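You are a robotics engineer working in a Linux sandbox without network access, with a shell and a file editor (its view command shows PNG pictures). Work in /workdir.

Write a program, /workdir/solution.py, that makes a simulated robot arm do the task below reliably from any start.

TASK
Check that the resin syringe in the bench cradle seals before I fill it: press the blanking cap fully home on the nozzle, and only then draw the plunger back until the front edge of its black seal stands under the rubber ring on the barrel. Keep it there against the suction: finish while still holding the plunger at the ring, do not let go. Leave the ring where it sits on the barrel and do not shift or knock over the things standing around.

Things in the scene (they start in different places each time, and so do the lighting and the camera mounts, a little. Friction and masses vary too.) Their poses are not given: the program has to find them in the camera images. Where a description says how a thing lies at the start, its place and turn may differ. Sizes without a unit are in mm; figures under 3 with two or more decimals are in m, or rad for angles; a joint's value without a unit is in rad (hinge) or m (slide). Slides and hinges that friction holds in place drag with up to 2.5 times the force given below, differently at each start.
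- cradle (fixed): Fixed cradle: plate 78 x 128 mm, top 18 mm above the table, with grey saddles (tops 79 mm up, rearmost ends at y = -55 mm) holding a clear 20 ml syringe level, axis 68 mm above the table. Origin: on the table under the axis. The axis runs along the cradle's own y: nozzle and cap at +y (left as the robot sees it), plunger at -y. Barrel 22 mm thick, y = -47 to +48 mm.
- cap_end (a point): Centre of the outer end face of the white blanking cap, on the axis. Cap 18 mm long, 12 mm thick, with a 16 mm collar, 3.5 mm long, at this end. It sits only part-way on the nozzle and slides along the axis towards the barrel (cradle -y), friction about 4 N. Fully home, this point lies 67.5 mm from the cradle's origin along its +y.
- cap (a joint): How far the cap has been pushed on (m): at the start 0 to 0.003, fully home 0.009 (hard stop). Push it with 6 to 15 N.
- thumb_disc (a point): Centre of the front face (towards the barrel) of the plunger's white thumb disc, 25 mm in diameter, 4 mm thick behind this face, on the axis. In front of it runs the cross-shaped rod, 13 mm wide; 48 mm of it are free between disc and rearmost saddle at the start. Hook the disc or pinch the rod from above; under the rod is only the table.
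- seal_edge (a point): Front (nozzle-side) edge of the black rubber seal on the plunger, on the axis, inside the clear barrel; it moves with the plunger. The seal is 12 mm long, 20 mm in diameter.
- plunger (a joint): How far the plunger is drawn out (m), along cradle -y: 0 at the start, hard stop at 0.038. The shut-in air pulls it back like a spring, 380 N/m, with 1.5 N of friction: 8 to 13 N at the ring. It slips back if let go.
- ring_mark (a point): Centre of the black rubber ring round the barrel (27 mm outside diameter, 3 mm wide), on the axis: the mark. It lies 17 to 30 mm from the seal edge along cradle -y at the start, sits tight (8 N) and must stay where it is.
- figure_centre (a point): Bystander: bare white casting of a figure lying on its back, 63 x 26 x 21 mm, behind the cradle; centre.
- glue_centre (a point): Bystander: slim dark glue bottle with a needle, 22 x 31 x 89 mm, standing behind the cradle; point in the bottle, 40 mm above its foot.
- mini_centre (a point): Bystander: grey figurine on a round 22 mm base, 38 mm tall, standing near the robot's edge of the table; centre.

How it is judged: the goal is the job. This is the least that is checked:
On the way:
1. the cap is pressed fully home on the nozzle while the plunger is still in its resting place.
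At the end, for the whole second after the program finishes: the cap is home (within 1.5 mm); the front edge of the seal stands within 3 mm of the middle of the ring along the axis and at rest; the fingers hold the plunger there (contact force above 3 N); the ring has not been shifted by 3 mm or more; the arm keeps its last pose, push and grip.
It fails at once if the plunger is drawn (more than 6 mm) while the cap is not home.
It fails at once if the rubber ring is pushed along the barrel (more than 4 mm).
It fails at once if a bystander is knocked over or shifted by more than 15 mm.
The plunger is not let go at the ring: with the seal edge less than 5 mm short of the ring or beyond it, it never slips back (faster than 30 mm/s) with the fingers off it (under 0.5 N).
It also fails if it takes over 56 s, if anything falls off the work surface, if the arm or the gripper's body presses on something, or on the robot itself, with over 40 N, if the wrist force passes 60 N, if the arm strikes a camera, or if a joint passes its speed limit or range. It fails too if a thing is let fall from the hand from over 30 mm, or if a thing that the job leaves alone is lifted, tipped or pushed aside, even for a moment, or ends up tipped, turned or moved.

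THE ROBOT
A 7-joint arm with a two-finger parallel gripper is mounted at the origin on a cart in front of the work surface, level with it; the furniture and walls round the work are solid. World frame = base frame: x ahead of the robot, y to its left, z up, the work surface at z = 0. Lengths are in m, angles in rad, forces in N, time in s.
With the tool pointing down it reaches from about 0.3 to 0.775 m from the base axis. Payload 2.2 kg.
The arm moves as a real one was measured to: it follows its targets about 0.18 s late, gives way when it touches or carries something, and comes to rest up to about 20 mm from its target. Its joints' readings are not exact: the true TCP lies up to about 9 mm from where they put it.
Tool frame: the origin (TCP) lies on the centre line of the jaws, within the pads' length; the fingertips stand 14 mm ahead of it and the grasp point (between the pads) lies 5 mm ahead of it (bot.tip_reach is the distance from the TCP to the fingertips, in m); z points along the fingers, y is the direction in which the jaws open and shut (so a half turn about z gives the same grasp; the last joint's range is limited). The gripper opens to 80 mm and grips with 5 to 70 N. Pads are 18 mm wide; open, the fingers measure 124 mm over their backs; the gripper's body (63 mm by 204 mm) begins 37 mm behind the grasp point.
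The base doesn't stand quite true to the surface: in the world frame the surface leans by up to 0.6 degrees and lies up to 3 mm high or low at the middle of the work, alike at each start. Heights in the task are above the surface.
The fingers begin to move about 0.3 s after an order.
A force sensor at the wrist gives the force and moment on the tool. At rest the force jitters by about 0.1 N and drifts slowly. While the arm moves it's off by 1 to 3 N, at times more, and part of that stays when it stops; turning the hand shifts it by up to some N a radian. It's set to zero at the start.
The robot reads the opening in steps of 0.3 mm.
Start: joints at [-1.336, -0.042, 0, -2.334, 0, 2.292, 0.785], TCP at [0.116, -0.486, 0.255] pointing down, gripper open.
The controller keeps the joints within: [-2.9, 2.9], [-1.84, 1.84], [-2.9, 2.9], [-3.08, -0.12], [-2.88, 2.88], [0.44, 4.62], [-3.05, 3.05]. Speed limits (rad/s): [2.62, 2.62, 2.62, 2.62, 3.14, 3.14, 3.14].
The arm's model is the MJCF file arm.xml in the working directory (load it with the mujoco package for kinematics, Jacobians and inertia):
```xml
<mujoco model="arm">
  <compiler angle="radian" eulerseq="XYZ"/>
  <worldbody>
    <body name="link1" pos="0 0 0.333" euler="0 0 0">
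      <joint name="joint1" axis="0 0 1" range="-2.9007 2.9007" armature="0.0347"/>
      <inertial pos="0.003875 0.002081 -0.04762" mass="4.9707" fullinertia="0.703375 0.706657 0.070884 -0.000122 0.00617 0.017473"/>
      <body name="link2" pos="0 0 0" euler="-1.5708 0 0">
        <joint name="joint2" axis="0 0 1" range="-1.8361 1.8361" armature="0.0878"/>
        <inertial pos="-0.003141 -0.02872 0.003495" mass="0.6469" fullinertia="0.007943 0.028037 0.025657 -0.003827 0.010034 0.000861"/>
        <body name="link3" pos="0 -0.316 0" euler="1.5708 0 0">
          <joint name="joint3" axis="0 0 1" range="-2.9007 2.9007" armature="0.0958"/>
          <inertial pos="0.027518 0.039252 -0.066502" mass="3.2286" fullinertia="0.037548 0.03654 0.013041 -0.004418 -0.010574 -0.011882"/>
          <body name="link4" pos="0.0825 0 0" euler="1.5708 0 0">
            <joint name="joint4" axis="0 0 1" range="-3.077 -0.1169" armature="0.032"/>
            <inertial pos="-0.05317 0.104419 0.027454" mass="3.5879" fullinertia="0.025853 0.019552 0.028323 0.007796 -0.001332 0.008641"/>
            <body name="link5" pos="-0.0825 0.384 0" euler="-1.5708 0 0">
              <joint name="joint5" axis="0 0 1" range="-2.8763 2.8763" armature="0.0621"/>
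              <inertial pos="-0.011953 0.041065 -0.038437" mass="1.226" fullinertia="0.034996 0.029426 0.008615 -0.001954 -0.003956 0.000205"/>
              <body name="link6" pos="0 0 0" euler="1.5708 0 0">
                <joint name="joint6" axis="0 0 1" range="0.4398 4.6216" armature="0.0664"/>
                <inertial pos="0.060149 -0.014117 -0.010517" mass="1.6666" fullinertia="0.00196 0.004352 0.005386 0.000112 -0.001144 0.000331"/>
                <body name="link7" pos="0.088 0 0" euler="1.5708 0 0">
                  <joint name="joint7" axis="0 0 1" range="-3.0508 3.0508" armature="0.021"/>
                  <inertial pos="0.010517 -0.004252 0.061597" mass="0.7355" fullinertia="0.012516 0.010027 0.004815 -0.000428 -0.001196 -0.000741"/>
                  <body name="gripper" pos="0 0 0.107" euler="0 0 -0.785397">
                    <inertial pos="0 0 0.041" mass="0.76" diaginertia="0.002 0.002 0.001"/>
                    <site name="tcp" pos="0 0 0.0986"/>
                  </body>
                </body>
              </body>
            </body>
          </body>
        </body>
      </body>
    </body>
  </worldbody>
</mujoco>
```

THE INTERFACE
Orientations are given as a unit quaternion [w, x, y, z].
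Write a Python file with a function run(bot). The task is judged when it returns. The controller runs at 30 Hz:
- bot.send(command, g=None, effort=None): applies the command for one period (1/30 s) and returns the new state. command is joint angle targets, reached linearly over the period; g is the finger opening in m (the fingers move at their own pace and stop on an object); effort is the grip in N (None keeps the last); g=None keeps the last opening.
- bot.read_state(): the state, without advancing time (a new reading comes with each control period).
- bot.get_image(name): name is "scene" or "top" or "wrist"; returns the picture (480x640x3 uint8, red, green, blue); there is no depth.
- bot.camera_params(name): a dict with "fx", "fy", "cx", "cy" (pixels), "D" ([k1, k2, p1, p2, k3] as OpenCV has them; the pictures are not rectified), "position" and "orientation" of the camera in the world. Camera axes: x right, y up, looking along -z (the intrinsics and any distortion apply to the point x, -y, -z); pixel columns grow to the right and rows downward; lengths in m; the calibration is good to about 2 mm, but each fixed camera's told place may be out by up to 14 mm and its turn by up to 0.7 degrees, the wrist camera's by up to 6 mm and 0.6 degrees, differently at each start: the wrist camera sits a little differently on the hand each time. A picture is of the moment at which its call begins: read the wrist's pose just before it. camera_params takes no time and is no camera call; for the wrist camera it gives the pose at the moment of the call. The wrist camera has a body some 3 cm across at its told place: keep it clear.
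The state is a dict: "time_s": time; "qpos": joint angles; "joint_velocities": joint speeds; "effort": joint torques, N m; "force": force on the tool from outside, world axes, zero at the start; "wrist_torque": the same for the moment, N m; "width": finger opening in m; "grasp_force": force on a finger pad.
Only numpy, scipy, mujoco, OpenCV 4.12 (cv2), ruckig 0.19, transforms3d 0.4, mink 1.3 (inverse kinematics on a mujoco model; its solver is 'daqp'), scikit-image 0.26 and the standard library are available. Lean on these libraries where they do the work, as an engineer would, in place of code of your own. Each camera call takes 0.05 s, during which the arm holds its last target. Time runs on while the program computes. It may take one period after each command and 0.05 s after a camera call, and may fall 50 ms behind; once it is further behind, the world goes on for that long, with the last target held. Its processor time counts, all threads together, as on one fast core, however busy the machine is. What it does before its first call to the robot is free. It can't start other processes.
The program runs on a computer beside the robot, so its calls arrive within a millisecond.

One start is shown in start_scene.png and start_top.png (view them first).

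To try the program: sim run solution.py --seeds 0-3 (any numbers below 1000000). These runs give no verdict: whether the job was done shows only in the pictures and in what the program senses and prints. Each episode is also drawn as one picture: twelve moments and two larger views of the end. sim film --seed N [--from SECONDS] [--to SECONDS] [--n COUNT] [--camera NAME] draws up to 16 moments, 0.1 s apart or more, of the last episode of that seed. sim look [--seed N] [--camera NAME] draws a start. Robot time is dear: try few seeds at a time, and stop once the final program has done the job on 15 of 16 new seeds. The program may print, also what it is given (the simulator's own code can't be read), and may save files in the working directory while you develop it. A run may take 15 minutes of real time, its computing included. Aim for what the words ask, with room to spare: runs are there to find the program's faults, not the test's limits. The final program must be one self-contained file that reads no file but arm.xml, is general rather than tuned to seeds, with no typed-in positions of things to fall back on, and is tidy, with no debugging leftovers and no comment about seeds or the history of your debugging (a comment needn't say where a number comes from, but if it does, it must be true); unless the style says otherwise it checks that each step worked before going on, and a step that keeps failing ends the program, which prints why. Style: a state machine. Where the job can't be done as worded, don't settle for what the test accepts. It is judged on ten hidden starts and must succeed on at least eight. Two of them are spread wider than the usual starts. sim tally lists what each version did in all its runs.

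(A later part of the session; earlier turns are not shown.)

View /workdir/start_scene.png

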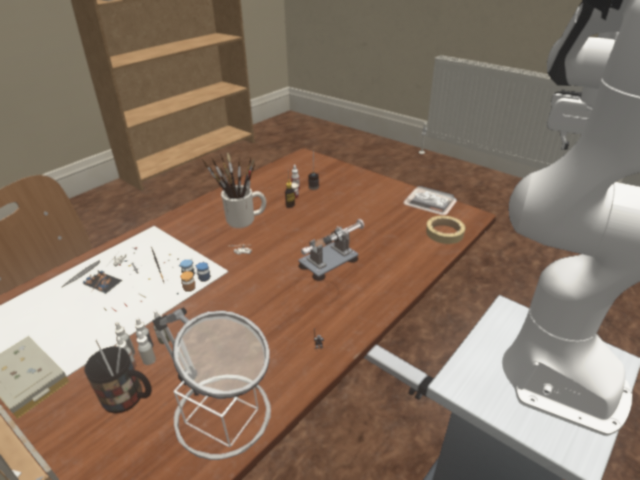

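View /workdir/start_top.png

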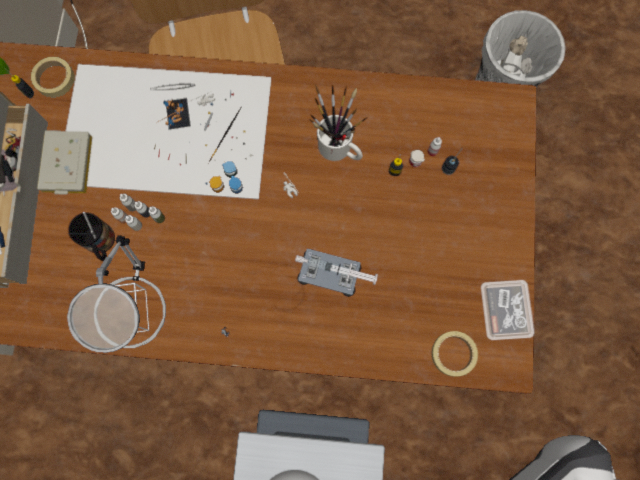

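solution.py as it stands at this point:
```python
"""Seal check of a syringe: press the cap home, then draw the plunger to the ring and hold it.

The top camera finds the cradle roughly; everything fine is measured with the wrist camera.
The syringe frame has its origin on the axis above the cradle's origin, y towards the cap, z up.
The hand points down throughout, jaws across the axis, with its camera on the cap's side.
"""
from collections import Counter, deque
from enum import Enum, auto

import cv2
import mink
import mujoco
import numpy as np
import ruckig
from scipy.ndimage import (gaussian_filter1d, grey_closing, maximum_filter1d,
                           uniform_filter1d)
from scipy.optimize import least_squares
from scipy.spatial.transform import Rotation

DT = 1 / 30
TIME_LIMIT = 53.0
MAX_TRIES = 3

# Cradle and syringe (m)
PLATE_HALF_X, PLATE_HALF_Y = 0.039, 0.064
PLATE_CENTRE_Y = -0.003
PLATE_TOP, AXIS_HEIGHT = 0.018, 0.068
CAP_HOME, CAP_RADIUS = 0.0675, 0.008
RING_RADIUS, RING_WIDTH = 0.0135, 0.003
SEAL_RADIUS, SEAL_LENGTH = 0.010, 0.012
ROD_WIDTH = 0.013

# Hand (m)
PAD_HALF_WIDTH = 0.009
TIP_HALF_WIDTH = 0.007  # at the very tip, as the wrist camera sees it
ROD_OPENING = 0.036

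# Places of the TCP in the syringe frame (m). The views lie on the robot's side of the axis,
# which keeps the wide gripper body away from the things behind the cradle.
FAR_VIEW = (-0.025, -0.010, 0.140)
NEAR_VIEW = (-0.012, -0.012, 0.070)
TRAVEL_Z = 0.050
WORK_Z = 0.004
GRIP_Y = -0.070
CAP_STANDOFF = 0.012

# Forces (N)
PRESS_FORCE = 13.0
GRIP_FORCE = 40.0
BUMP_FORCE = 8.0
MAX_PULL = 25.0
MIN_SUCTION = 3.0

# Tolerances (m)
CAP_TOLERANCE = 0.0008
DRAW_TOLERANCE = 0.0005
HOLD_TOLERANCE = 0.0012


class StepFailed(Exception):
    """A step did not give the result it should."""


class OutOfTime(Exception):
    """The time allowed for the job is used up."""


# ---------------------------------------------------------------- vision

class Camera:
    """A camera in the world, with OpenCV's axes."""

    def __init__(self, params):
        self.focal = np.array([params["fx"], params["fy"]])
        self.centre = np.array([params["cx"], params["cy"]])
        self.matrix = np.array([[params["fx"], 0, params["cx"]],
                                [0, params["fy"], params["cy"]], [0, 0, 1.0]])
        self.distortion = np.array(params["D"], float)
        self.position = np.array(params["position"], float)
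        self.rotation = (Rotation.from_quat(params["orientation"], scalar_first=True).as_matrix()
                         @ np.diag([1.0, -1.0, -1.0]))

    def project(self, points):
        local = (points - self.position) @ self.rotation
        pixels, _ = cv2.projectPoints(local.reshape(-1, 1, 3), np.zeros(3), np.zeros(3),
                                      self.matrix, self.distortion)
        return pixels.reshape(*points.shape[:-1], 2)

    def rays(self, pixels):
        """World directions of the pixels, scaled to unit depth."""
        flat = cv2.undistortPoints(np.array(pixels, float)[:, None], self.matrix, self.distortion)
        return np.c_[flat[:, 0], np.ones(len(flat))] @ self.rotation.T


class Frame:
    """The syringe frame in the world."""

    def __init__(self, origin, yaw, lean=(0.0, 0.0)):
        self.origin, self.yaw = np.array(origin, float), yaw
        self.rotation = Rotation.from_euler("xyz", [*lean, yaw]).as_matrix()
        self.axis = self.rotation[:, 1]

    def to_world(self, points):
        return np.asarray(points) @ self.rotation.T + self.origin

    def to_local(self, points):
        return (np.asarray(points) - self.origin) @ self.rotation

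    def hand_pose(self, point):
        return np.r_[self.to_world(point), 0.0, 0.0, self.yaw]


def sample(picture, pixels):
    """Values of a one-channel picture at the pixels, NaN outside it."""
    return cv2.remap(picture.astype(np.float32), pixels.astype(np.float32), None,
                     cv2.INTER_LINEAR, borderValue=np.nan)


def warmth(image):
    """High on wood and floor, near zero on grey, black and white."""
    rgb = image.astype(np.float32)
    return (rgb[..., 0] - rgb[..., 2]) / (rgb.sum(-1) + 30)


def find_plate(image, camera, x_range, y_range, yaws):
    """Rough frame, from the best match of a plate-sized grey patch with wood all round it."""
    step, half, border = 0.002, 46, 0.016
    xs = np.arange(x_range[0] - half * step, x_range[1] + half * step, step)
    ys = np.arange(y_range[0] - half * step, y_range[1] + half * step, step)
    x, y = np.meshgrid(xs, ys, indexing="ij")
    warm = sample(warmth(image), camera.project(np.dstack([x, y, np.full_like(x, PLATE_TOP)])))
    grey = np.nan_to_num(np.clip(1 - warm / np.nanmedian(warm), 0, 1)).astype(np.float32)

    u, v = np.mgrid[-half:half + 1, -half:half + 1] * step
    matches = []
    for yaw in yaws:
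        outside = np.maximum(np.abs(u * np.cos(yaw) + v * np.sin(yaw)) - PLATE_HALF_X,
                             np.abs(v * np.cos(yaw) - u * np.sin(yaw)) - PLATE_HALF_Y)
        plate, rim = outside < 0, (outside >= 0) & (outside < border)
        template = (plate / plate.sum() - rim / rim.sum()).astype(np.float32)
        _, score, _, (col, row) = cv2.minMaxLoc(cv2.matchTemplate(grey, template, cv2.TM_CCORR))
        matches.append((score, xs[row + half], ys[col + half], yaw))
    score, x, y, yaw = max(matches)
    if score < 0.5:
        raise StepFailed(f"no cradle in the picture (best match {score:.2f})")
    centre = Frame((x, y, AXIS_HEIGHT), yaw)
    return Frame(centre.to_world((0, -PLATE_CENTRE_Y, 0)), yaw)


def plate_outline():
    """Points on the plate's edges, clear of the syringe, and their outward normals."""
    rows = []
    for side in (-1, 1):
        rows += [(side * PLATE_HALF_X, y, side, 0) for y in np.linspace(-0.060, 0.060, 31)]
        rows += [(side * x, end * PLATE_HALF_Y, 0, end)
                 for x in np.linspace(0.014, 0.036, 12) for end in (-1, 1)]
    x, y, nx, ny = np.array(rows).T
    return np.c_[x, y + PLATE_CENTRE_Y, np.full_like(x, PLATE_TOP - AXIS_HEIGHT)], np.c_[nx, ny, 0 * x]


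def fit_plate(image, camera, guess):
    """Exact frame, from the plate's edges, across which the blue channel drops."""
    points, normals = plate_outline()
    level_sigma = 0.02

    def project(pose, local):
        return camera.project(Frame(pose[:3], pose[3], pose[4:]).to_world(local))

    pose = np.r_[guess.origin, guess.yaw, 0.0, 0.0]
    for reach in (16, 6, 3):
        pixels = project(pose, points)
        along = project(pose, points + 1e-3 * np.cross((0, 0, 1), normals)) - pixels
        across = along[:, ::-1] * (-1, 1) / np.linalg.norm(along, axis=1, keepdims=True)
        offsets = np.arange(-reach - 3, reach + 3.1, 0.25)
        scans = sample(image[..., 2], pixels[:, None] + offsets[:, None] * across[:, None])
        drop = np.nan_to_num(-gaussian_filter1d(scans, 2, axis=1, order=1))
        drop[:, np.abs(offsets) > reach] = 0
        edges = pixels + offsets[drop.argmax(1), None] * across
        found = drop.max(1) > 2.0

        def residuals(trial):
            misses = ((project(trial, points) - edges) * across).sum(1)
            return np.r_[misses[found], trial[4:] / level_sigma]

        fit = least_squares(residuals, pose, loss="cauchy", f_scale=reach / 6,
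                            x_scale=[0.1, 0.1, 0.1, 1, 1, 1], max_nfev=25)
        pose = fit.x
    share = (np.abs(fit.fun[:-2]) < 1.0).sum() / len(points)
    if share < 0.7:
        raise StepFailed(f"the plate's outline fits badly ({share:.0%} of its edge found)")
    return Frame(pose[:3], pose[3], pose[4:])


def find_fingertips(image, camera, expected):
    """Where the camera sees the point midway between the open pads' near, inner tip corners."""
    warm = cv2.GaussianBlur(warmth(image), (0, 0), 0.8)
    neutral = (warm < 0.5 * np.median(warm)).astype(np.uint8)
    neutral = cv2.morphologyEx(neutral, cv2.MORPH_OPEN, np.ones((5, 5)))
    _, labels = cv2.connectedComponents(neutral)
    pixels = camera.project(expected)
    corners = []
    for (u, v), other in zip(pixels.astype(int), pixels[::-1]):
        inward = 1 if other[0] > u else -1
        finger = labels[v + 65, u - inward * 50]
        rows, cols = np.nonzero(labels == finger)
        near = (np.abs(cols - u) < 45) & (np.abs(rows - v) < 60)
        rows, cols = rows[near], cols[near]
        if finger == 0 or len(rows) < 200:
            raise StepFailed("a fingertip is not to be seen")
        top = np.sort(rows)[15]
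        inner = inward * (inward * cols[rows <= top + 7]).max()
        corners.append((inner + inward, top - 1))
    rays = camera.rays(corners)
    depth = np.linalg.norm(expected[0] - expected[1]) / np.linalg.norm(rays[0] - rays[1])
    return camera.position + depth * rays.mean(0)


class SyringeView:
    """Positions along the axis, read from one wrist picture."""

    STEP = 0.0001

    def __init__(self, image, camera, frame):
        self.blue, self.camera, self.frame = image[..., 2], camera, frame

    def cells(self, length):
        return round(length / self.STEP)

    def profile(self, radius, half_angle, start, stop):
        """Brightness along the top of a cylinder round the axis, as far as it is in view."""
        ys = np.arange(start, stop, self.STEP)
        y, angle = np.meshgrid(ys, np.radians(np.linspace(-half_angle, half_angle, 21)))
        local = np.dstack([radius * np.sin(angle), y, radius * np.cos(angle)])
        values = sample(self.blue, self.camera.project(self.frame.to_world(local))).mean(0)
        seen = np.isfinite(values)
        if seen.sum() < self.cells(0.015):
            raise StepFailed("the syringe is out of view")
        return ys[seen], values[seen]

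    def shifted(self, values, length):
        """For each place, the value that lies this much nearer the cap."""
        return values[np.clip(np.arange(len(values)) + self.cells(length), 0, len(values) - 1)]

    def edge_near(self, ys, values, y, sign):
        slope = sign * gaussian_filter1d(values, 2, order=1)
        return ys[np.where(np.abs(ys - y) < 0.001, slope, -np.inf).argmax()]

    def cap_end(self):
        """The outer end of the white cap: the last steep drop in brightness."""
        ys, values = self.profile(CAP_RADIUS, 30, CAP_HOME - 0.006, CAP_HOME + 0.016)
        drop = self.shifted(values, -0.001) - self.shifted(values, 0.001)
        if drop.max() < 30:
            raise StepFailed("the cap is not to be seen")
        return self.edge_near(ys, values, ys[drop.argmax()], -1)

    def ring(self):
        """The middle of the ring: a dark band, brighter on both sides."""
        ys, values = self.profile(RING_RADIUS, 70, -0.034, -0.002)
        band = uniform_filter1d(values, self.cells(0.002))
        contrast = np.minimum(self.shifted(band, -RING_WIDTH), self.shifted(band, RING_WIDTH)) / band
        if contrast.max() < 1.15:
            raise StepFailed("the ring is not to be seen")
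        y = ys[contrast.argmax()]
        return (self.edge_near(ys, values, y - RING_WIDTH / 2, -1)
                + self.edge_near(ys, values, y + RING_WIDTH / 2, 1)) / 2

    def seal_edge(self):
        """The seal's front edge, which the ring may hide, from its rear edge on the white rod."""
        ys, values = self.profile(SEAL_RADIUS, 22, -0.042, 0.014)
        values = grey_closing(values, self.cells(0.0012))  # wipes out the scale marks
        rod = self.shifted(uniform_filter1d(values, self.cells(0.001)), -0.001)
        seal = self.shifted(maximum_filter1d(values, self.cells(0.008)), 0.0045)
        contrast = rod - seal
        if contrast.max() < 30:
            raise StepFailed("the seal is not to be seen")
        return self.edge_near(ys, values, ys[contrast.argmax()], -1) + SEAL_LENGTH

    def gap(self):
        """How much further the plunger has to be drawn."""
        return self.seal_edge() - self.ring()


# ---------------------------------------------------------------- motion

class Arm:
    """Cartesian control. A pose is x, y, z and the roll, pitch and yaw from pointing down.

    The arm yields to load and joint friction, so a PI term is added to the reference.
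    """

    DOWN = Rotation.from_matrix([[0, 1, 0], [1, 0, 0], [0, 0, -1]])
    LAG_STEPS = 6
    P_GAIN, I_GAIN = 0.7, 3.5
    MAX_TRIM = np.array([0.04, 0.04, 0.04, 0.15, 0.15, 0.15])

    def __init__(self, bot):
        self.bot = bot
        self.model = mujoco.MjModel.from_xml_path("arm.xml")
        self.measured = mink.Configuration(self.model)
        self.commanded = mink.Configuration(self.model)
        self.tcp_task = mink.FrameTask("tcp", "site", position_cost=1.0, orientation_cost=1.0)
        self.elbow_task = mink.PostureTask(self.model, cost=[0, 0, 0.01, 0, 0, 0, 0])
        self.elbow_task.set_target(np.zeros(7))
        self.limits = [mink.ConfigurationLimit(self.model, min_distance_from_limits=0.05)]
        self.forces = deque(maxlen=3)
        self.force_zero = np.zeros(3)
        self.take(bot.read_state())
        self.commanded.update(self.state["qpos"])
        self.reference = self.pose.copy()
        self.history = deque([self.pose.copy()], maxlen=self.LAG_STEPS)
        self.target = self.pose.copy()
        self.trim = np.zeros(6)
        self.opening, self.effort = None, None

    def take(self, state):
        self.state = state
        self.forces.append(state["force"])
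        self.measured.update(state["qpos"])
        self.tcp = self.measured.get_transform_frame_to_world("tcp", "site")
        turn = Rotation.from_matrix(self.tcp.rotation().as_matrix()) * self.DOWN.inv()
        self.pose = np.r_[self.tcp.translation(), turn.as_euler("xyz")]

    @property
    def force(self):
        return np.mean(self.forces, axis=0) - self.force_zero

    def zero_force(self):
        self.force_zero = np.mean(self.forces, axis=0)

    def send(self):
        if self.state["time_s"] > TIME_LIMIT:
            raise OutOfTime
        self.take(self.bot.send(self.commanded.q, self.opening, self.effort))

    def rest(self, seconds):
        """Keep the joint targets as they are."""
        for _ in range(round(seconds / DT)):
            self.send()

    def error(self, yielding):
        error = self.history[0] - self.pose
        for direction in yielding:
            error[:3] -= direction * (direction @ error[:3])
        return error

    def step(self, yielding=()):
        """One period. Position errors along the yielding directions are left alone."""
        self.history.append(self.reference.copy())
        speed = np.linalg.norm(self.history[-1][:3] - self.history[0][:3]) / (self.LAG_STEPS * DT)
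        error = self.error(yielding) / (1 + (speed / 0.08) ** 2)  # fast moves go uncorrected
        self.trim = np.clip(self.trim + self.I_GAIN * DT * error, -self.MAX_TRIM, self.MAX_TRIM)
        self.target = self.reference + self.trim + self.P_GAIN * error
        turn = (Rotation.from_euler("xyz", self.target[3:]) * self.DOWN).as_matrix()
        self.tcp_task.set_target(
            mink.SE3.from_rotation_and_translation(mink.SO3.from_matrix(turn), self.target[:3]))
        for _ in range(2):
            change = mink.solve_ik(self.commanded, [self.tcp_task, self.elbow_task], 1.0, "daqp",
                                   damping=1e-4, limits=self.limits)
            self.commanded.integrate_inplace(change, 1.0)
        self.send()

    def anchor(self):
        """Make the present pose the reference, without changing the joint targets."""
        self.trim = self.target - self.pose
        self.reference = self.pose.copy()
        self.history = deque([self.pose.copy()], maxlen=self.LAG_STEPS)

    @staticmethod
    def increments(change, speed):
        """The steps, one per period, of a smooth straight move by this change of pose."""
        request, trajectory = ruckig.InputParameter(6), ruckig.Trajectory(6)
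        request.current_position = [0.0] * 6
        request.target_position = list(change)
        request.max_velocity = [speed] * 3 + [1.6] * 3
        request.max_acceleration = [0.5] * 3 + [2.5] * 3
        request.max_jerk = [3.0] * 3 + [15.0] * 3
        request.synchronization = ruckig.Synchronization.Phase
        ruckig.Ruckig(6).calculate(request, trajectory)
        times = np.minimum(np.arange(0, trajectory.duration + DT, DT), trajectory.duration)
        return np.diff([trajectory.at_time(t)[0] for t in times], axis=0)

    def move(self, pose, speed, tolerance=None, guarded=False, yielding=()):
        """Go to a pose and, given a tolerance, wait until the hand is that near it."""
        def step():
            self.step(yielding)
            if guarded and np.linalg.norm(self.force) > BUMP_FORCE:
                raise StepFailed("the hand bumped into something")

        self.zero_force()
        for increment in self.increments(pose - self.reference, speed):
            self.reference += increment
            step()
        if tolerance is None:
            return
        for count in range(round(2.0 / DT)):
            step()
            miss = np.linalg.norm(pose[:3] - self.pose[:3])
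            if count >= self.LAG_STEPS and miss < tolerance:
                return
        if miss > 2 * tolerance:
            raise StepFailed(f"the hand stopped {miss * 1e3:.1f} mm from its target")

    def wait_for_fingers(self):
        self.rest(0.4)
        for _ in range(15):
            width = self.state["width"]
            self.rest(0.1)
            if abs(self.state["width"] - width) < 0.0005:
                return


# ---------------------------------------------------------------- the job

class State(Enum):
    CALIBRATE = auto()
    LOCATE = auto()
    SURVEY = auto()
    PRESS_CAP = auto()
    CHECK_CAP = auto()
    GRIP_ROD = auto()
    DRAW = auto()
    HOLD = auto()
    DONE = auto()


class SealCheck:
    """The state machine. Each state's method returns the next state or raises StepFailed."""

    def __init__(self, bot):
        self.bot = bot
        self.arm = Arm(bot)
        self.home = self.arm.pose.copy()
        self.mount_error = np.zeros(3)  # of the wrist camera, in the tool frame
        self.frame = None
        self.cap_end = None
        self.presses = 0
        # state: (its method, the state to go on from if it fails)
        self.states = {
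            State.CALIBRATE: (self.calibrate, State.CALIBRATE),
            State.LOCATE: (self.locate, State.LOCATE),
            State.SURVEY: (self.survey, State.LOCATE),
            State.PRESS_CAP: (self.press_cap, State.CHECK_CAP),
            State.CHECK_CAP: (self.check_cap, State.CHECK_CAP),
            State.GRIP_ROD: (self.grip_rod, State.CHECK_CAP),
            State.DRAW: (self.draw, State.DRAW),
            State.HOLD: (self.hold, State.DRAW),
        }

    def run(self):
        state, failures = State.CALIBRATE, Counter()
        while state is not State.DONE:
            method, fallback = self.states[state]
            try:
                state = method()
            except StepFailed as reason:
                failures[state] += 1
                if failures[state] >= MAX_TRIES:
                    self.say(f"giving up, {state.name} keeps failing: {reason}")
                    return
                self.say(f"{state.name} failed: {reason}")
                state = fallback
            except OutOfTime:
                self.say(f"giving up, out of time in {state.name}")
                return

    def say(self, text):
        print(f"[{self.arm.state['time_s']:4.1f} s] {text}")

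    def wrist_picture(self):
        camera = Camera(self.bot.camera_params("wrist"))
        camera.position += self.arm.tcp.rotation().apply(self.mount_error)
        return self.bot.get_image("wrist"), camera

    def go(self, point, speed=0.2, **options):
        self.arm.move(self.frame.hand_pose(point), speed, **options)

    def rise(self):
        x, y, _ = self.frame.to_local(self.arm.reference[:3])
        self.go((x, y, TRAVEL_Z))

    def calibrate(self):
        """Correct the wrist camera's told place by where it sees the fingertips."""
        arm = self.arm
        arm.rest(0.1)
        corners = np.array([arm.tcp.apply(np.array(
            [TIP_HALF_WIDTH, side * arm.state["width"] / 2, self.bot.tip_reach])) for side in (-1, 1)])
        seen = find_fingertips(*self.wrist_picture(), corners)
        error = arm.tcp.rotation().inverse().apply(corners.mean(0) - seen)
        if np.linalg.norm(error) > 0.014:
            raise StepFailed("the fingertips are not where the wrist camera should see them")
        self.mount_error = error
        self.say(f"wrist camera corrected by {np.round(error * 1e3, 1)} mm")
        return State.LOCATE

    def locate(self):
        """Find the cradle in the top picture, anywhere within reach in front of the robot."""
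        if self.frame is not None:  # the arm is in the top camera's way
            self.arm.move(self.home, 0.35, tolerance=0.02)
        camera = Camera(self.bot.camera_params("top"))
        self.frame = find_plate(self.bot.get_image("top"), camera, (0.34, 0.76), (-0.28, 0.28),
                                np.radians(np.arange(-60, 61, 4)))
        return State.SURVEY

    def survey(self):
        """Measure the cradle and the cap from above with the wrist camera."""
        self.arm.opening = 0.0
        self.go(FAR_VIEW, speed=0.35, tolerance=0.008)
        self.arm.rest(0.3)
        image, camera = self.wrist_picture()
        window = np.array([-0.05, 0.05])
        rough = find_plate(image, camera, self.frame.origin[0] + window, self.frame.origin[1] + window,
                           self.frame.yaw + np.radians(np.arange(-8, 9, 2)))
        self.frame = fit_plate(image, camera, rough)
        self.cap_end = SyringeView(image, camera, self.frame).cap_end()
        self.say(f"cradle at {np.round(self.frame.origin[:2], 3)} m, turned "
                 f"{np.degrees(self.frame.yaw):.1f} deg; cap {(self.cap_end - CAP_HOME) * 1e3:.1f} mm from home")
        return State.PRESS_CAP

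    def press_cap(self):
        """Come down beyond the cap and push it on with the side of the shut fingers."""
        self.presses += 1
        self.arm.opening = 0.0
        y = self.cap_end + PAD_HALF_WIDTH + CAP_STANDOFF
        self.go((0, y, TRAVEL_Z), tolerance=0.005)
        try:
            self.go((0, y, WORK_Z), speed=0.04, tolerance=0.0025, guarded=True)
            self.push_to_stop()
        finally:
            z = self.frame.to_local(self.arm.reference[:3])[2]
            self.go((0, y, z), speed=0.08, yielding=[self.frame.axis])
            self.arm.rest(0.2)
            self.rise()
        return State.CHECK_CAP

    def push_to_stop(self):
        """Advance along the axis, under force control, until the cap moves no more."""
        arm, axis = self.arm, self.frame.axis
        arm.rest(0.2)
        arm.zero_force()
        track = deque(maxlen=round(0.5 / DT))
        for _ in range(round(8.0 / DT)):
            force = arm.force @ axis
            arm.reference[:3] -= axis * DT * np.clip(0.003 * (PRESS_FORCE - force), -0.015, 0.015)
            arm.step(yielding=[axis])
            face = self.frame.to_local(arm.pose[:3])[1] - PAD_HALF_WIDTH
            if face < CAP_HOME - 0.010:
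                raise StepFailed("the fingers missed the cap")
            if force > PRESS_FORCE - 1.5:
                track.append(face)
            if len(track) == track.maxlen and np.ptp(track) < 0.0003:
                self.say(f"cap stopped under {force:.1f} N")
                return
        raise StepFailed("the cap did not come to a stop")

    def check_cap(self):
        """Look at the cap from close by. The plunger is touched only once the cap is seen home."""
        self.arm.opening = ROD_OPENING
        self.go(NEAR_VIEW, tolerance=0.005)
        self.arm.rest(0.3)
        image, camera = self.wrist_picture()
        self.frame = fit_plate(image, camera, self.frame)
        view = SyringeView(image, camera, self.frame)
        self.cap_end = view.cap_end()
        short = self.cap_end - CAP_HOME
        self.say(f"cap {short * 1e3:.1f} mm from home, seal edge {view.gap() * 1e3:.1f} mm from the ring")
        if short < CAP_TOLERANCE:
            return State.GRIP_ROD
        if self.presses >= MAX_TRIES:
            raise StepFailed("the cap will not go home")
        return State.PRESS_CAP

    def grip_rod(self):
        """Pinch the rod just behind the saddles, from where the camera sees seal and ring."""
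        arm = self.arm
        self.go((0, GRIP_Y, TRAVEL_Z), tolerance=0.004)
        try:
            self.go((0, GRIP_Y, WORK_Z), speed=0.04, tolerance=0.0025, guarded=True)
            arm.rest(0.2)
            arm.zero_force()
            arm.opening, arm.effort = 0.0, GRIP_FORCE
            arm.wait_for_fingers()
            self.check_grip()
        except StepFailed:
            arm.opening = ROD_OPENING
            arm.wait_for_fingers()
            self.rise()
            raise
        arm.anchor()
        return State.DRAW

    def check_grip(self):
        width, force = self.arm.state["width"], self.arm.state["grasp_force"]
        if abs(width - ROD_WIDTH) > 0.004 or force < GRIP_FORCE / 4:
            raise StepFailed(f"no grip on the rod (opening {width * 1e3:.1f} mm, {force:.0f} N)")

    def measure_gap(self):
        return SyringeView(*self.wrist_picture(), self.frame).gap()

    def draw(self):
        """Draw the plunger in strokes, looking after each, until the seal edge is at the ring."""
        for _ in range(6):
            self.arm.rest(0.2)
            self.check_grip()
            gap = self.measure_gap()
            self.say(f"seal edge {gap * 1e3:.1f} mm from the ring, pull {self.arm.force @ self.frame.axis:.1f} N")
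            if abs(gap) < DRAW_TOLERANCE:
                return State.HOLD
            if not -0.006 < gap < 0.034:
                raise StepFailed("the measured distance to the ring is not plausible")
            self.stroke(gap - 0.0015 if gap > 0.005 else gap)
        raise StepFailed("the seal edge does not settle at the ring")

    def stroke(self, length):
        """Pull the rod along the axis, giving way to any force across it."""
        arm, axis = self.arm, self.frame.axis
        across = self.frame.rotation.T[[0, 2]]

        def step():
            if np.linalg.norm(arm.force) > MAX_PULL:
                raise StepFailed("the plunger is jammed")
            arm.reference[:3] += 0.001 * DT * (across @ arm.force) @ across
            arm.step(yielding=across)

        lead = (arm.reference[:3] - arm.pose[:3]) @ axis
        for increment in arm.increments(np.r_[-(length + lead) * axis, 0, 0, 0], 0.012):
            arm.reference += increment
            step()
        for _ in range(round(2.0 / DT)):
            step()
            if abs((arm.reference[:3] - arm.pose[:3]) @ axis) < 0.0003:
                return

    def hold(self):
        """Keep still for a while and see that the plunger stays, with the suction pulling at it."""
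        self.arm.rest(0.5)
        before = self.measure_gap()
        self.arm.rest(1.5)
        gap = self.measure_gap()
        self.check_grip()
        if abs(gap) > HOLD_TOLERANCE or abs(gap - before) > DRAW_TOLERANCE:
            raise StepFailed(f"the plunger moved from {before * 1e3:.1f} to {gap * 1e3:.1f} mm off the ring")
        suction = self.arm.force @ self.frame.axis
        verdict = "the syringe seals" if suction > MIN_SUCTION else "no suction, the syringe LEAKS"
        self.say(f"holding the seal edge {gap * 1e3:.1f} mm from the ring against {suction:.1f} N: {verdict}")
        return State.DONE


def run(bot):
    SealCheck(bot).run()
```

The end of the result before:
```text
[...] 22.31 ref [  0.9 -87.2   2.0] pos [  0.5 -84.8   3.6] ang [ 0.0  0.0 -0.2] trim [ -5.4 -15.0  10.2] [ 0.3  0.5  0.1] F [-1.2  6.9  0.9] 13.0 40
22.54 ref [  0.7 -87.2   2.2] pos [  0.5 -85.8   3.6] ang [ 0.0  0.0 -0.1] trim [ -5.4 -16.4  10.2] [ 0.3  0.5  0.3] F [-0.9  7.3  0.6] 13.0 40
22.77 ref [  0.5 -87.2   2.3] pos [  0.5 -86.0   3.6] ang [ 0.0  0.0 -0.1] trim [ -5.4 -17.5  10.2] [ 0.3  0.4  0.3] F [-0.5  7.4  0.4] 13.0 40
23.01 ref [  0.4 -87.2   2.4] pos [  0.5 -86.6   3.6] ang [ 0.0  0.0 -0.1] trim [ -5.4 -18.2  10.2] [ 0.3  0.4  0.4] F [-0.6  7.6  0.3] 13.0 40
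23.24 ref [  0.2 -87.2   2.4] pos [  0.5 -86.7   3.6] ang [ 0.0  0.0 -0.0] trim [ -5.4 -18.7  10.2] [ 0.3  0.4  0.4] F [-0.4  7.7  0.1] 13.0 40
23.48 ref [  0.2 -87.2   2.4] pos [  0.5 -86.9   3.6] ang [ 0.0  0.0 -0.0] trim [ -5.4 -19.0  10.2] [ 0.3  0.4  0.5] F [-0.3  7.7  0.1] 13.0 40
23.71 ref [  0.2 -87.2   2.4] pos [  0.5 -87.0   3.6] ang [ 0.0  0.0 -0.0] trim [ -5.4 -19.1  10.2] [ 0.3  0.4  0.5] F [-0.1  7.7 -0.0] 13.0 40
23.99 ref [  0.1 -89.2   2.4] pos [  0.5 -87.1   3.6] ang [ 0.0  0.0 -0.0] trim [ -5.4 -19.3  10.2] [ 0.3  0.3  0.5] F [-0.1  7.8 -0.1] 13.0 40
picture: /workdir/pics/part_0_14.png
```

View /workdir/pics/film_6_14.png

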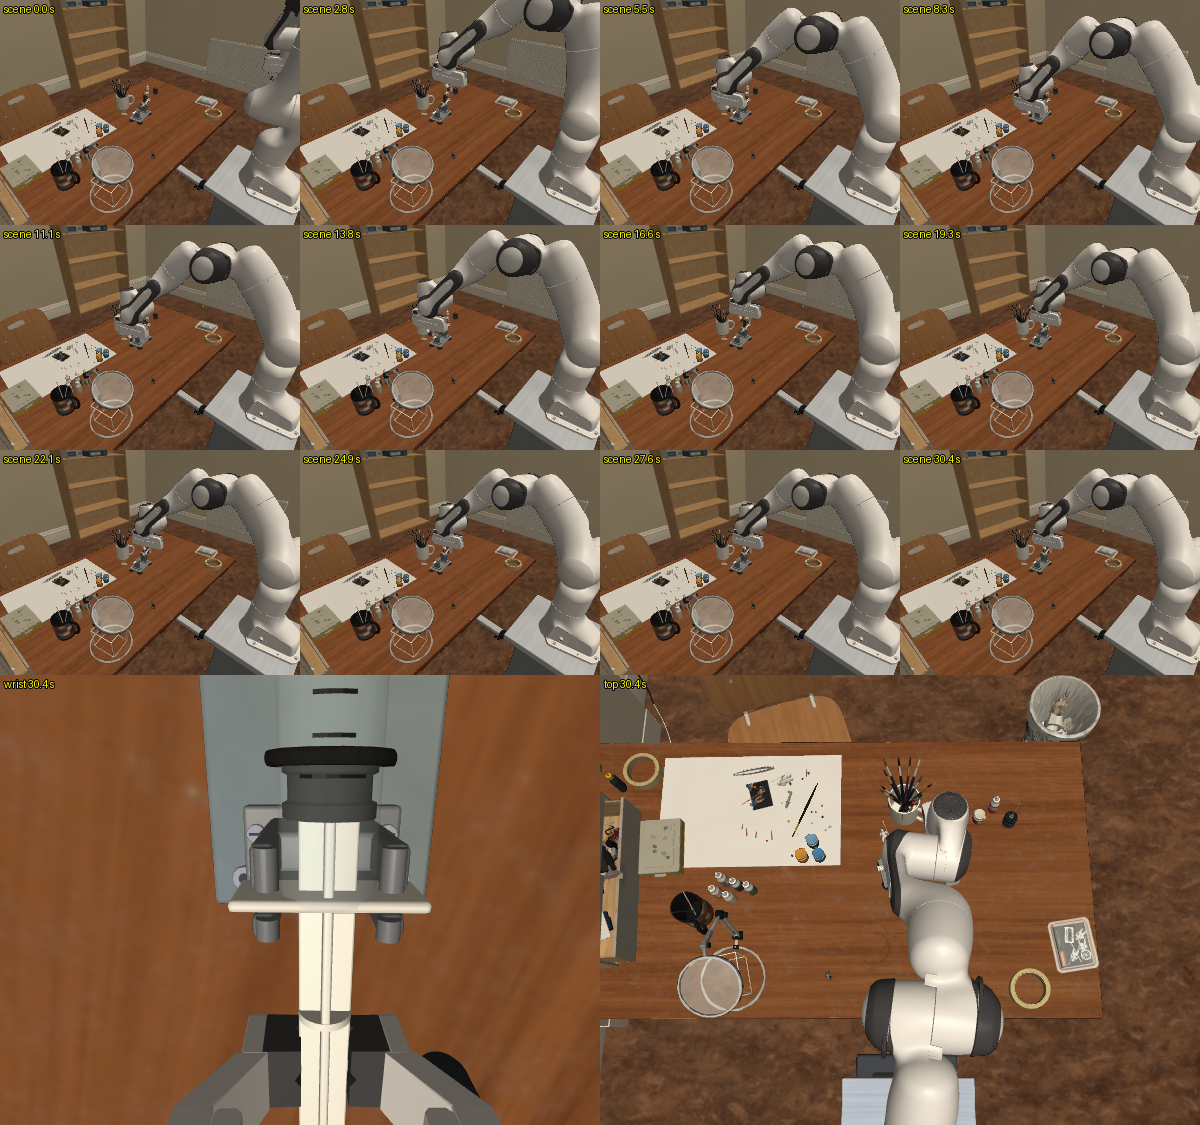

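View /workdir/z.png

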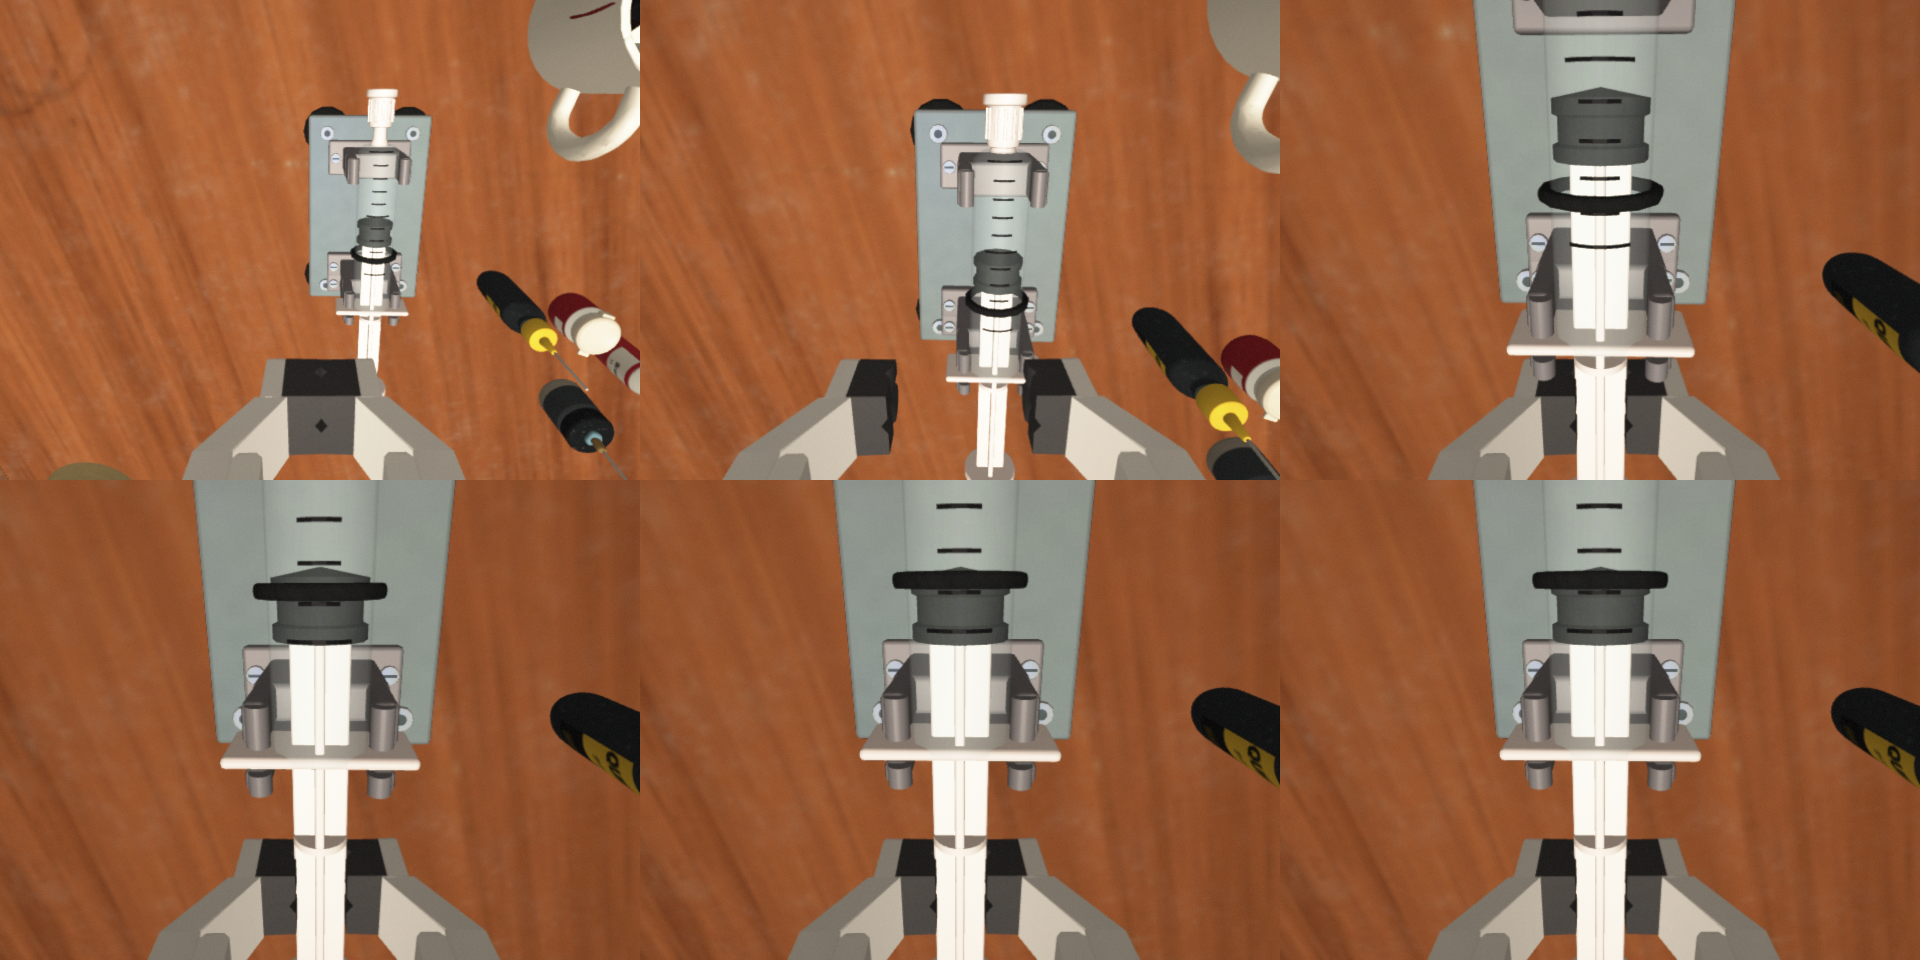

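```bash
cd /workdir; sim film --seed 10 --from 4.5 --to 22 --n 6 --camera top; sim film --seed 10 --from 4.5 --to 22 --n 6 --camera scene;  sim film --seed 10 --from 2.5 --to 16 --n 12 --camera wrist; sim film --seed 10 --from 6 --to 9 --n 2 --camera nope; ls -t pics | head -4
```

```text
picture: /workdir/pics/part_1_10.png
picture: /workdir/pics/part_2_10.png
picture: /workdir/pics/part_3_10.png
part_3_10.png
part_2_10.png
part_1_10.png
part_0_14.png
refused: cameras: scene, top, wrist
```

View /workdir/pics/part_1_10.png

View /workdir/pics/part_2_10.png

View /workdir/pics/part_3_10.png

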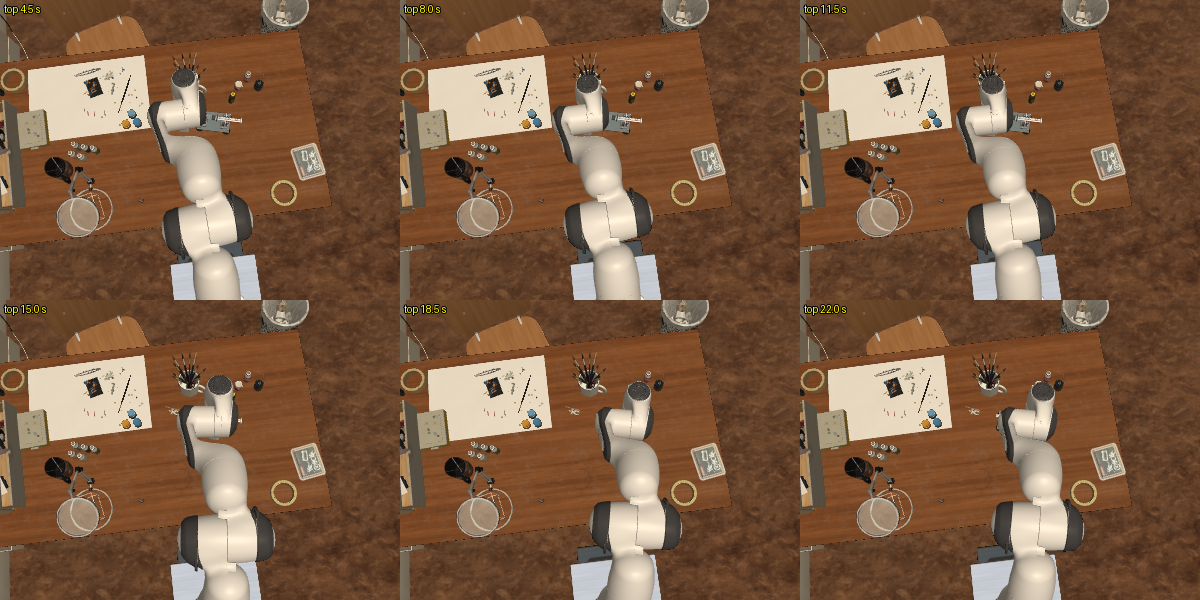

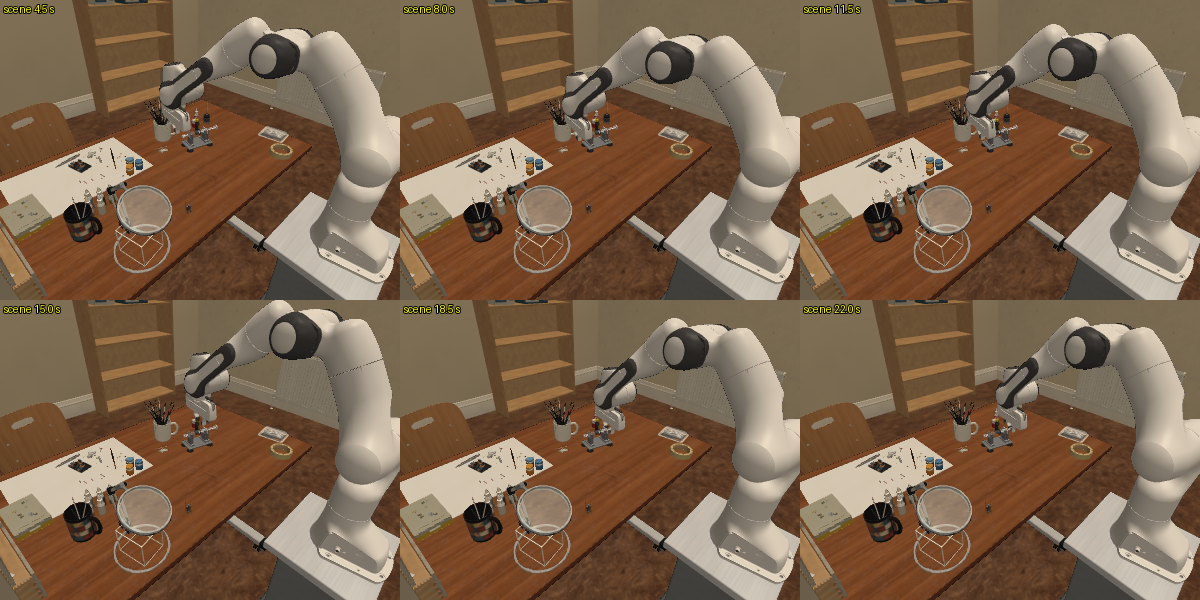

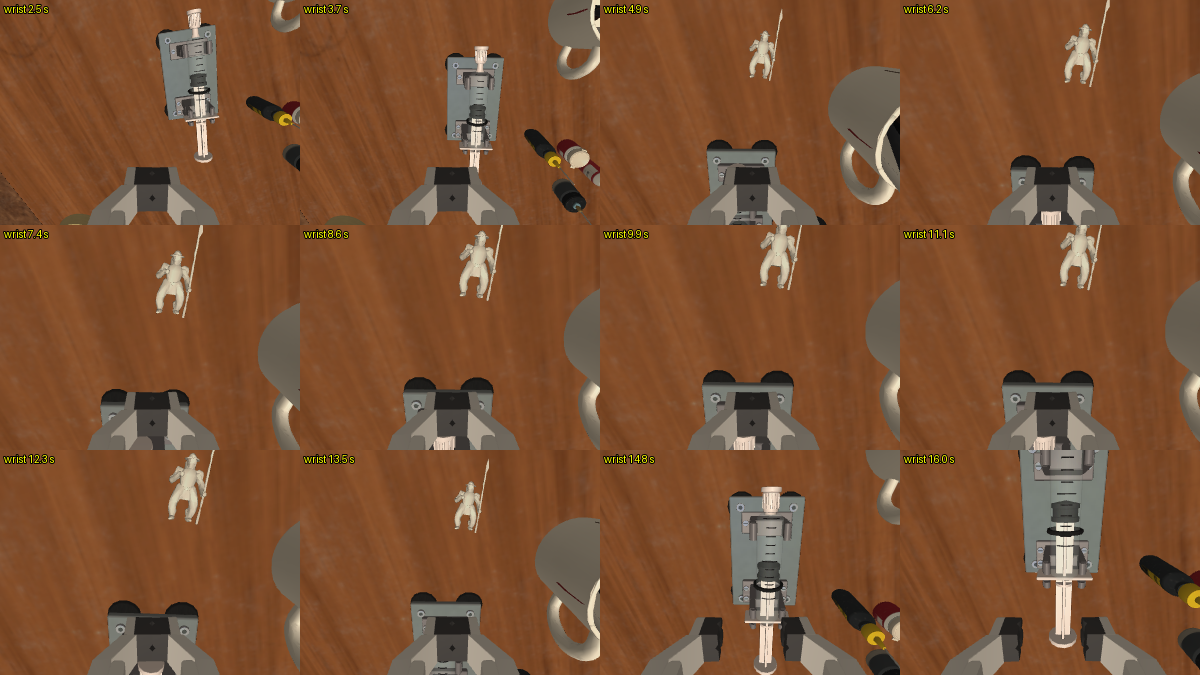

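```bash
cd /workdir; cp solution.py d/v2.py; python - <<'E'
s=open('solution.py').read()
def r(a,b,n=1):
    global s
    assert s.count(a)==n,a
    s=s.replace(a,b)
r("The hand points down throughout, jaws across the axis, with its camera on the cap's side.\n",
"""The hand keeps its jaws across the axis and its camera on the cap's side. It looks from straight
above, but works leaning towards the robot, which lifts the far end of the wide gripper body
clear of the things behind the cradle.
""")
r("import cv2\n","import cv2\n")
r("from collections import Counter, deque\n","from collections import Counter, deque\nfrom copy import copy\n")
r("""# Places of the TCP in the syringe frame (m). The views lie on the robot's side of the axis,
# which keeps the wide gripper body away from the things behind the cradle.
FAR_VIEW = (-0.025, -0.010, 0.140)
NEAR_VIEW = (-0.012, -0.012, 0.070)
TRAVEL_Z = 0.050
""","""# Places of the TCP for looking, in the syringe frame (m)
FAR_VIEW = (-0.025, -0.010, 0.140)
NEAR_VIEW = (-0.018, -0.012, 0.078)

# Places of the TCP for working (m), in the syringe frame rolled about its axis by WORK_ROLL
WORK_ROLL = np.radians(-20)
TRAVEL_Z = 0.058
""")
r("""        self.origin, self.yaw = np.array(origin, float), yaw
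""","""        self.origin, self.yaw, self.roll = np.array(origin, float), yaw, 0.0
""")
r("""    def to_world(self""","""    def rolled(self, angle):
        frame = copy(self)
        frame.roll += angle
        frame.rotation = self.rotation @ Rotation.from_euler("y", angle).as_matrix()
        return frame

    def to_world(self""")
r("0.0, 0.0, self.yaw]","0.0, self.roll, self.yaw]")
r("the roll, pitch and yaw from pointing down","the turns about them from pointing down")
r("""    def go(self, point, speed=0.2, **options):
        self.arm.move(self.frame.hand_pose(point), speed, **options)

    def rise(self):
        x, y, _ = self.frame.to_local(""","""    @property
    def work_frame(self):
        return self.frame.rolled(WORK_ROLL)

    def look_from(self, point, speed, tolerance):
        self.arm.move(self.frame.hand_pose(point), speed, tolerance)
        self.arm.rest(0.3)
        return self.wrist_picture()

    def go(self, point, speed=0.2, **options):
        self.arm.move(self.work_frame.hand_pose(point), speed, **options)

    def rise(self):
        x, y, _ = self.work_frame.to_local(""")
r("""        self.go(FAR_VIEW, speed=0.35, tolerance=0.008)
        self.arm.rest(0.3)
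        image, camera = self.wrist_picture()
""","""        image, camera = self.look_from(FAR_VIEW, speed=0.35, tolerance=0.008)
""")
r("""        self.go(NEAR_VIEW, tolerance=0.005)
        self.arm.rest(0.3)
        image, camera = self.wrist_picture()
""","""        image, camera = self.look_from(NEAR_VIEW, speed=0.2, tolerance=0.005)
""")
r("z = self.frame.to_local(","z = self.work_frame.to_local(")
r("self.wrist_picture(), self.frame).gap()","self.wrist_picture(), self.work_frame).gap()")
r("""        view = SyringeView(image, camera, self.frame)
        self.cap_end = view.cap_end()
""","""        self.cap_end = SyringeView(image, camera, self.frame).cap_end()
""")
r(""" mm from home, seal edge {view.gap() * 1e3:.1f} mm from the ring")""",""" mm from home")""")
r("""        self.focal = np.array([params["fx"], params["fy"]])
        self.centre = np.array([params["cx"], params["cy"]])
""","")
open('solution.py','w').write(s)
E
cat solution.py wrap.py > r.py; sim run r.py --seeds 10,11
```

```text
seed 10: ran (29.61 s, 0.09 s of it while the program computed)
  peaks (forces smoothed over 0.04 s; joint_speed as a share of its limit): {'wrist_N': 11.95, 'joint_speed': 0.43}
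  printed:
    [ 0.1 s] wrist camera corrected by [ 4.4  3.5 -3.8] mm
    [ 3.3 s] cradle at [ 0.682 -0.073] m, turned -15.7 deg; cap 7.6 mm from home
    [11.9 s] cap stopped under 12.0 N
    [15.5 s] cap -0.2 mm from home
    [20.8 s] seal edge 18.9 mm from the ring, pull 0.4 N
    [24.3 s] seal edge 1.9 mm from the ring, pull 7.8 N
    [25.1 s] seal edge 0.2 mm from the ring, pull 8.2 N
    [27.2 s] holding the seal edge 0.2 mm from the ring against 8.2 N: the syringe seals
    1s later gap 0.24999999999989267
    d/e_6837f7.pkl
seed 11: ran (31.83 s, 0.15 s of it while the program computed)
  peaks (forces smoothed over 0.04 s; joint_speed as a share of its limit): {'wrist_N': 14.89, 'joint_speed': 0.92}
  printed:
    [ 0.1 s] wrist camera corrected by [ 6.1 -1.5 -3.2] mm
    [ 3.5 s] cradle at [0.474 0.035] m, turned -20.5 deg; cap 9.1 mm from home
    [12.2 s] cap stopped under 12.1 N
    [15.7 s] cap -0.1 mm from home
    [21.2 s] seal edge 30.1 mm from the ring, pull 0.9 N
    [25.8 s] seal edge 1.4 mm from the ring, pull 11.4 N
    [27.3 s] seal edge 0.1 mm from the ring, pull 12.0 N
    [29.4 s] holding the seal edge 0.1 mm from the ring against 11.9 N: the syringe seals
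    1s later gap 0.1499999999998898
    d/e_2b69b9.pkl
seed 10 drawn, picture: /workdir/pics/film_8_10.png
seed 11 drawn, picture: /workdir/pics/film_8_11.png
2 run
```

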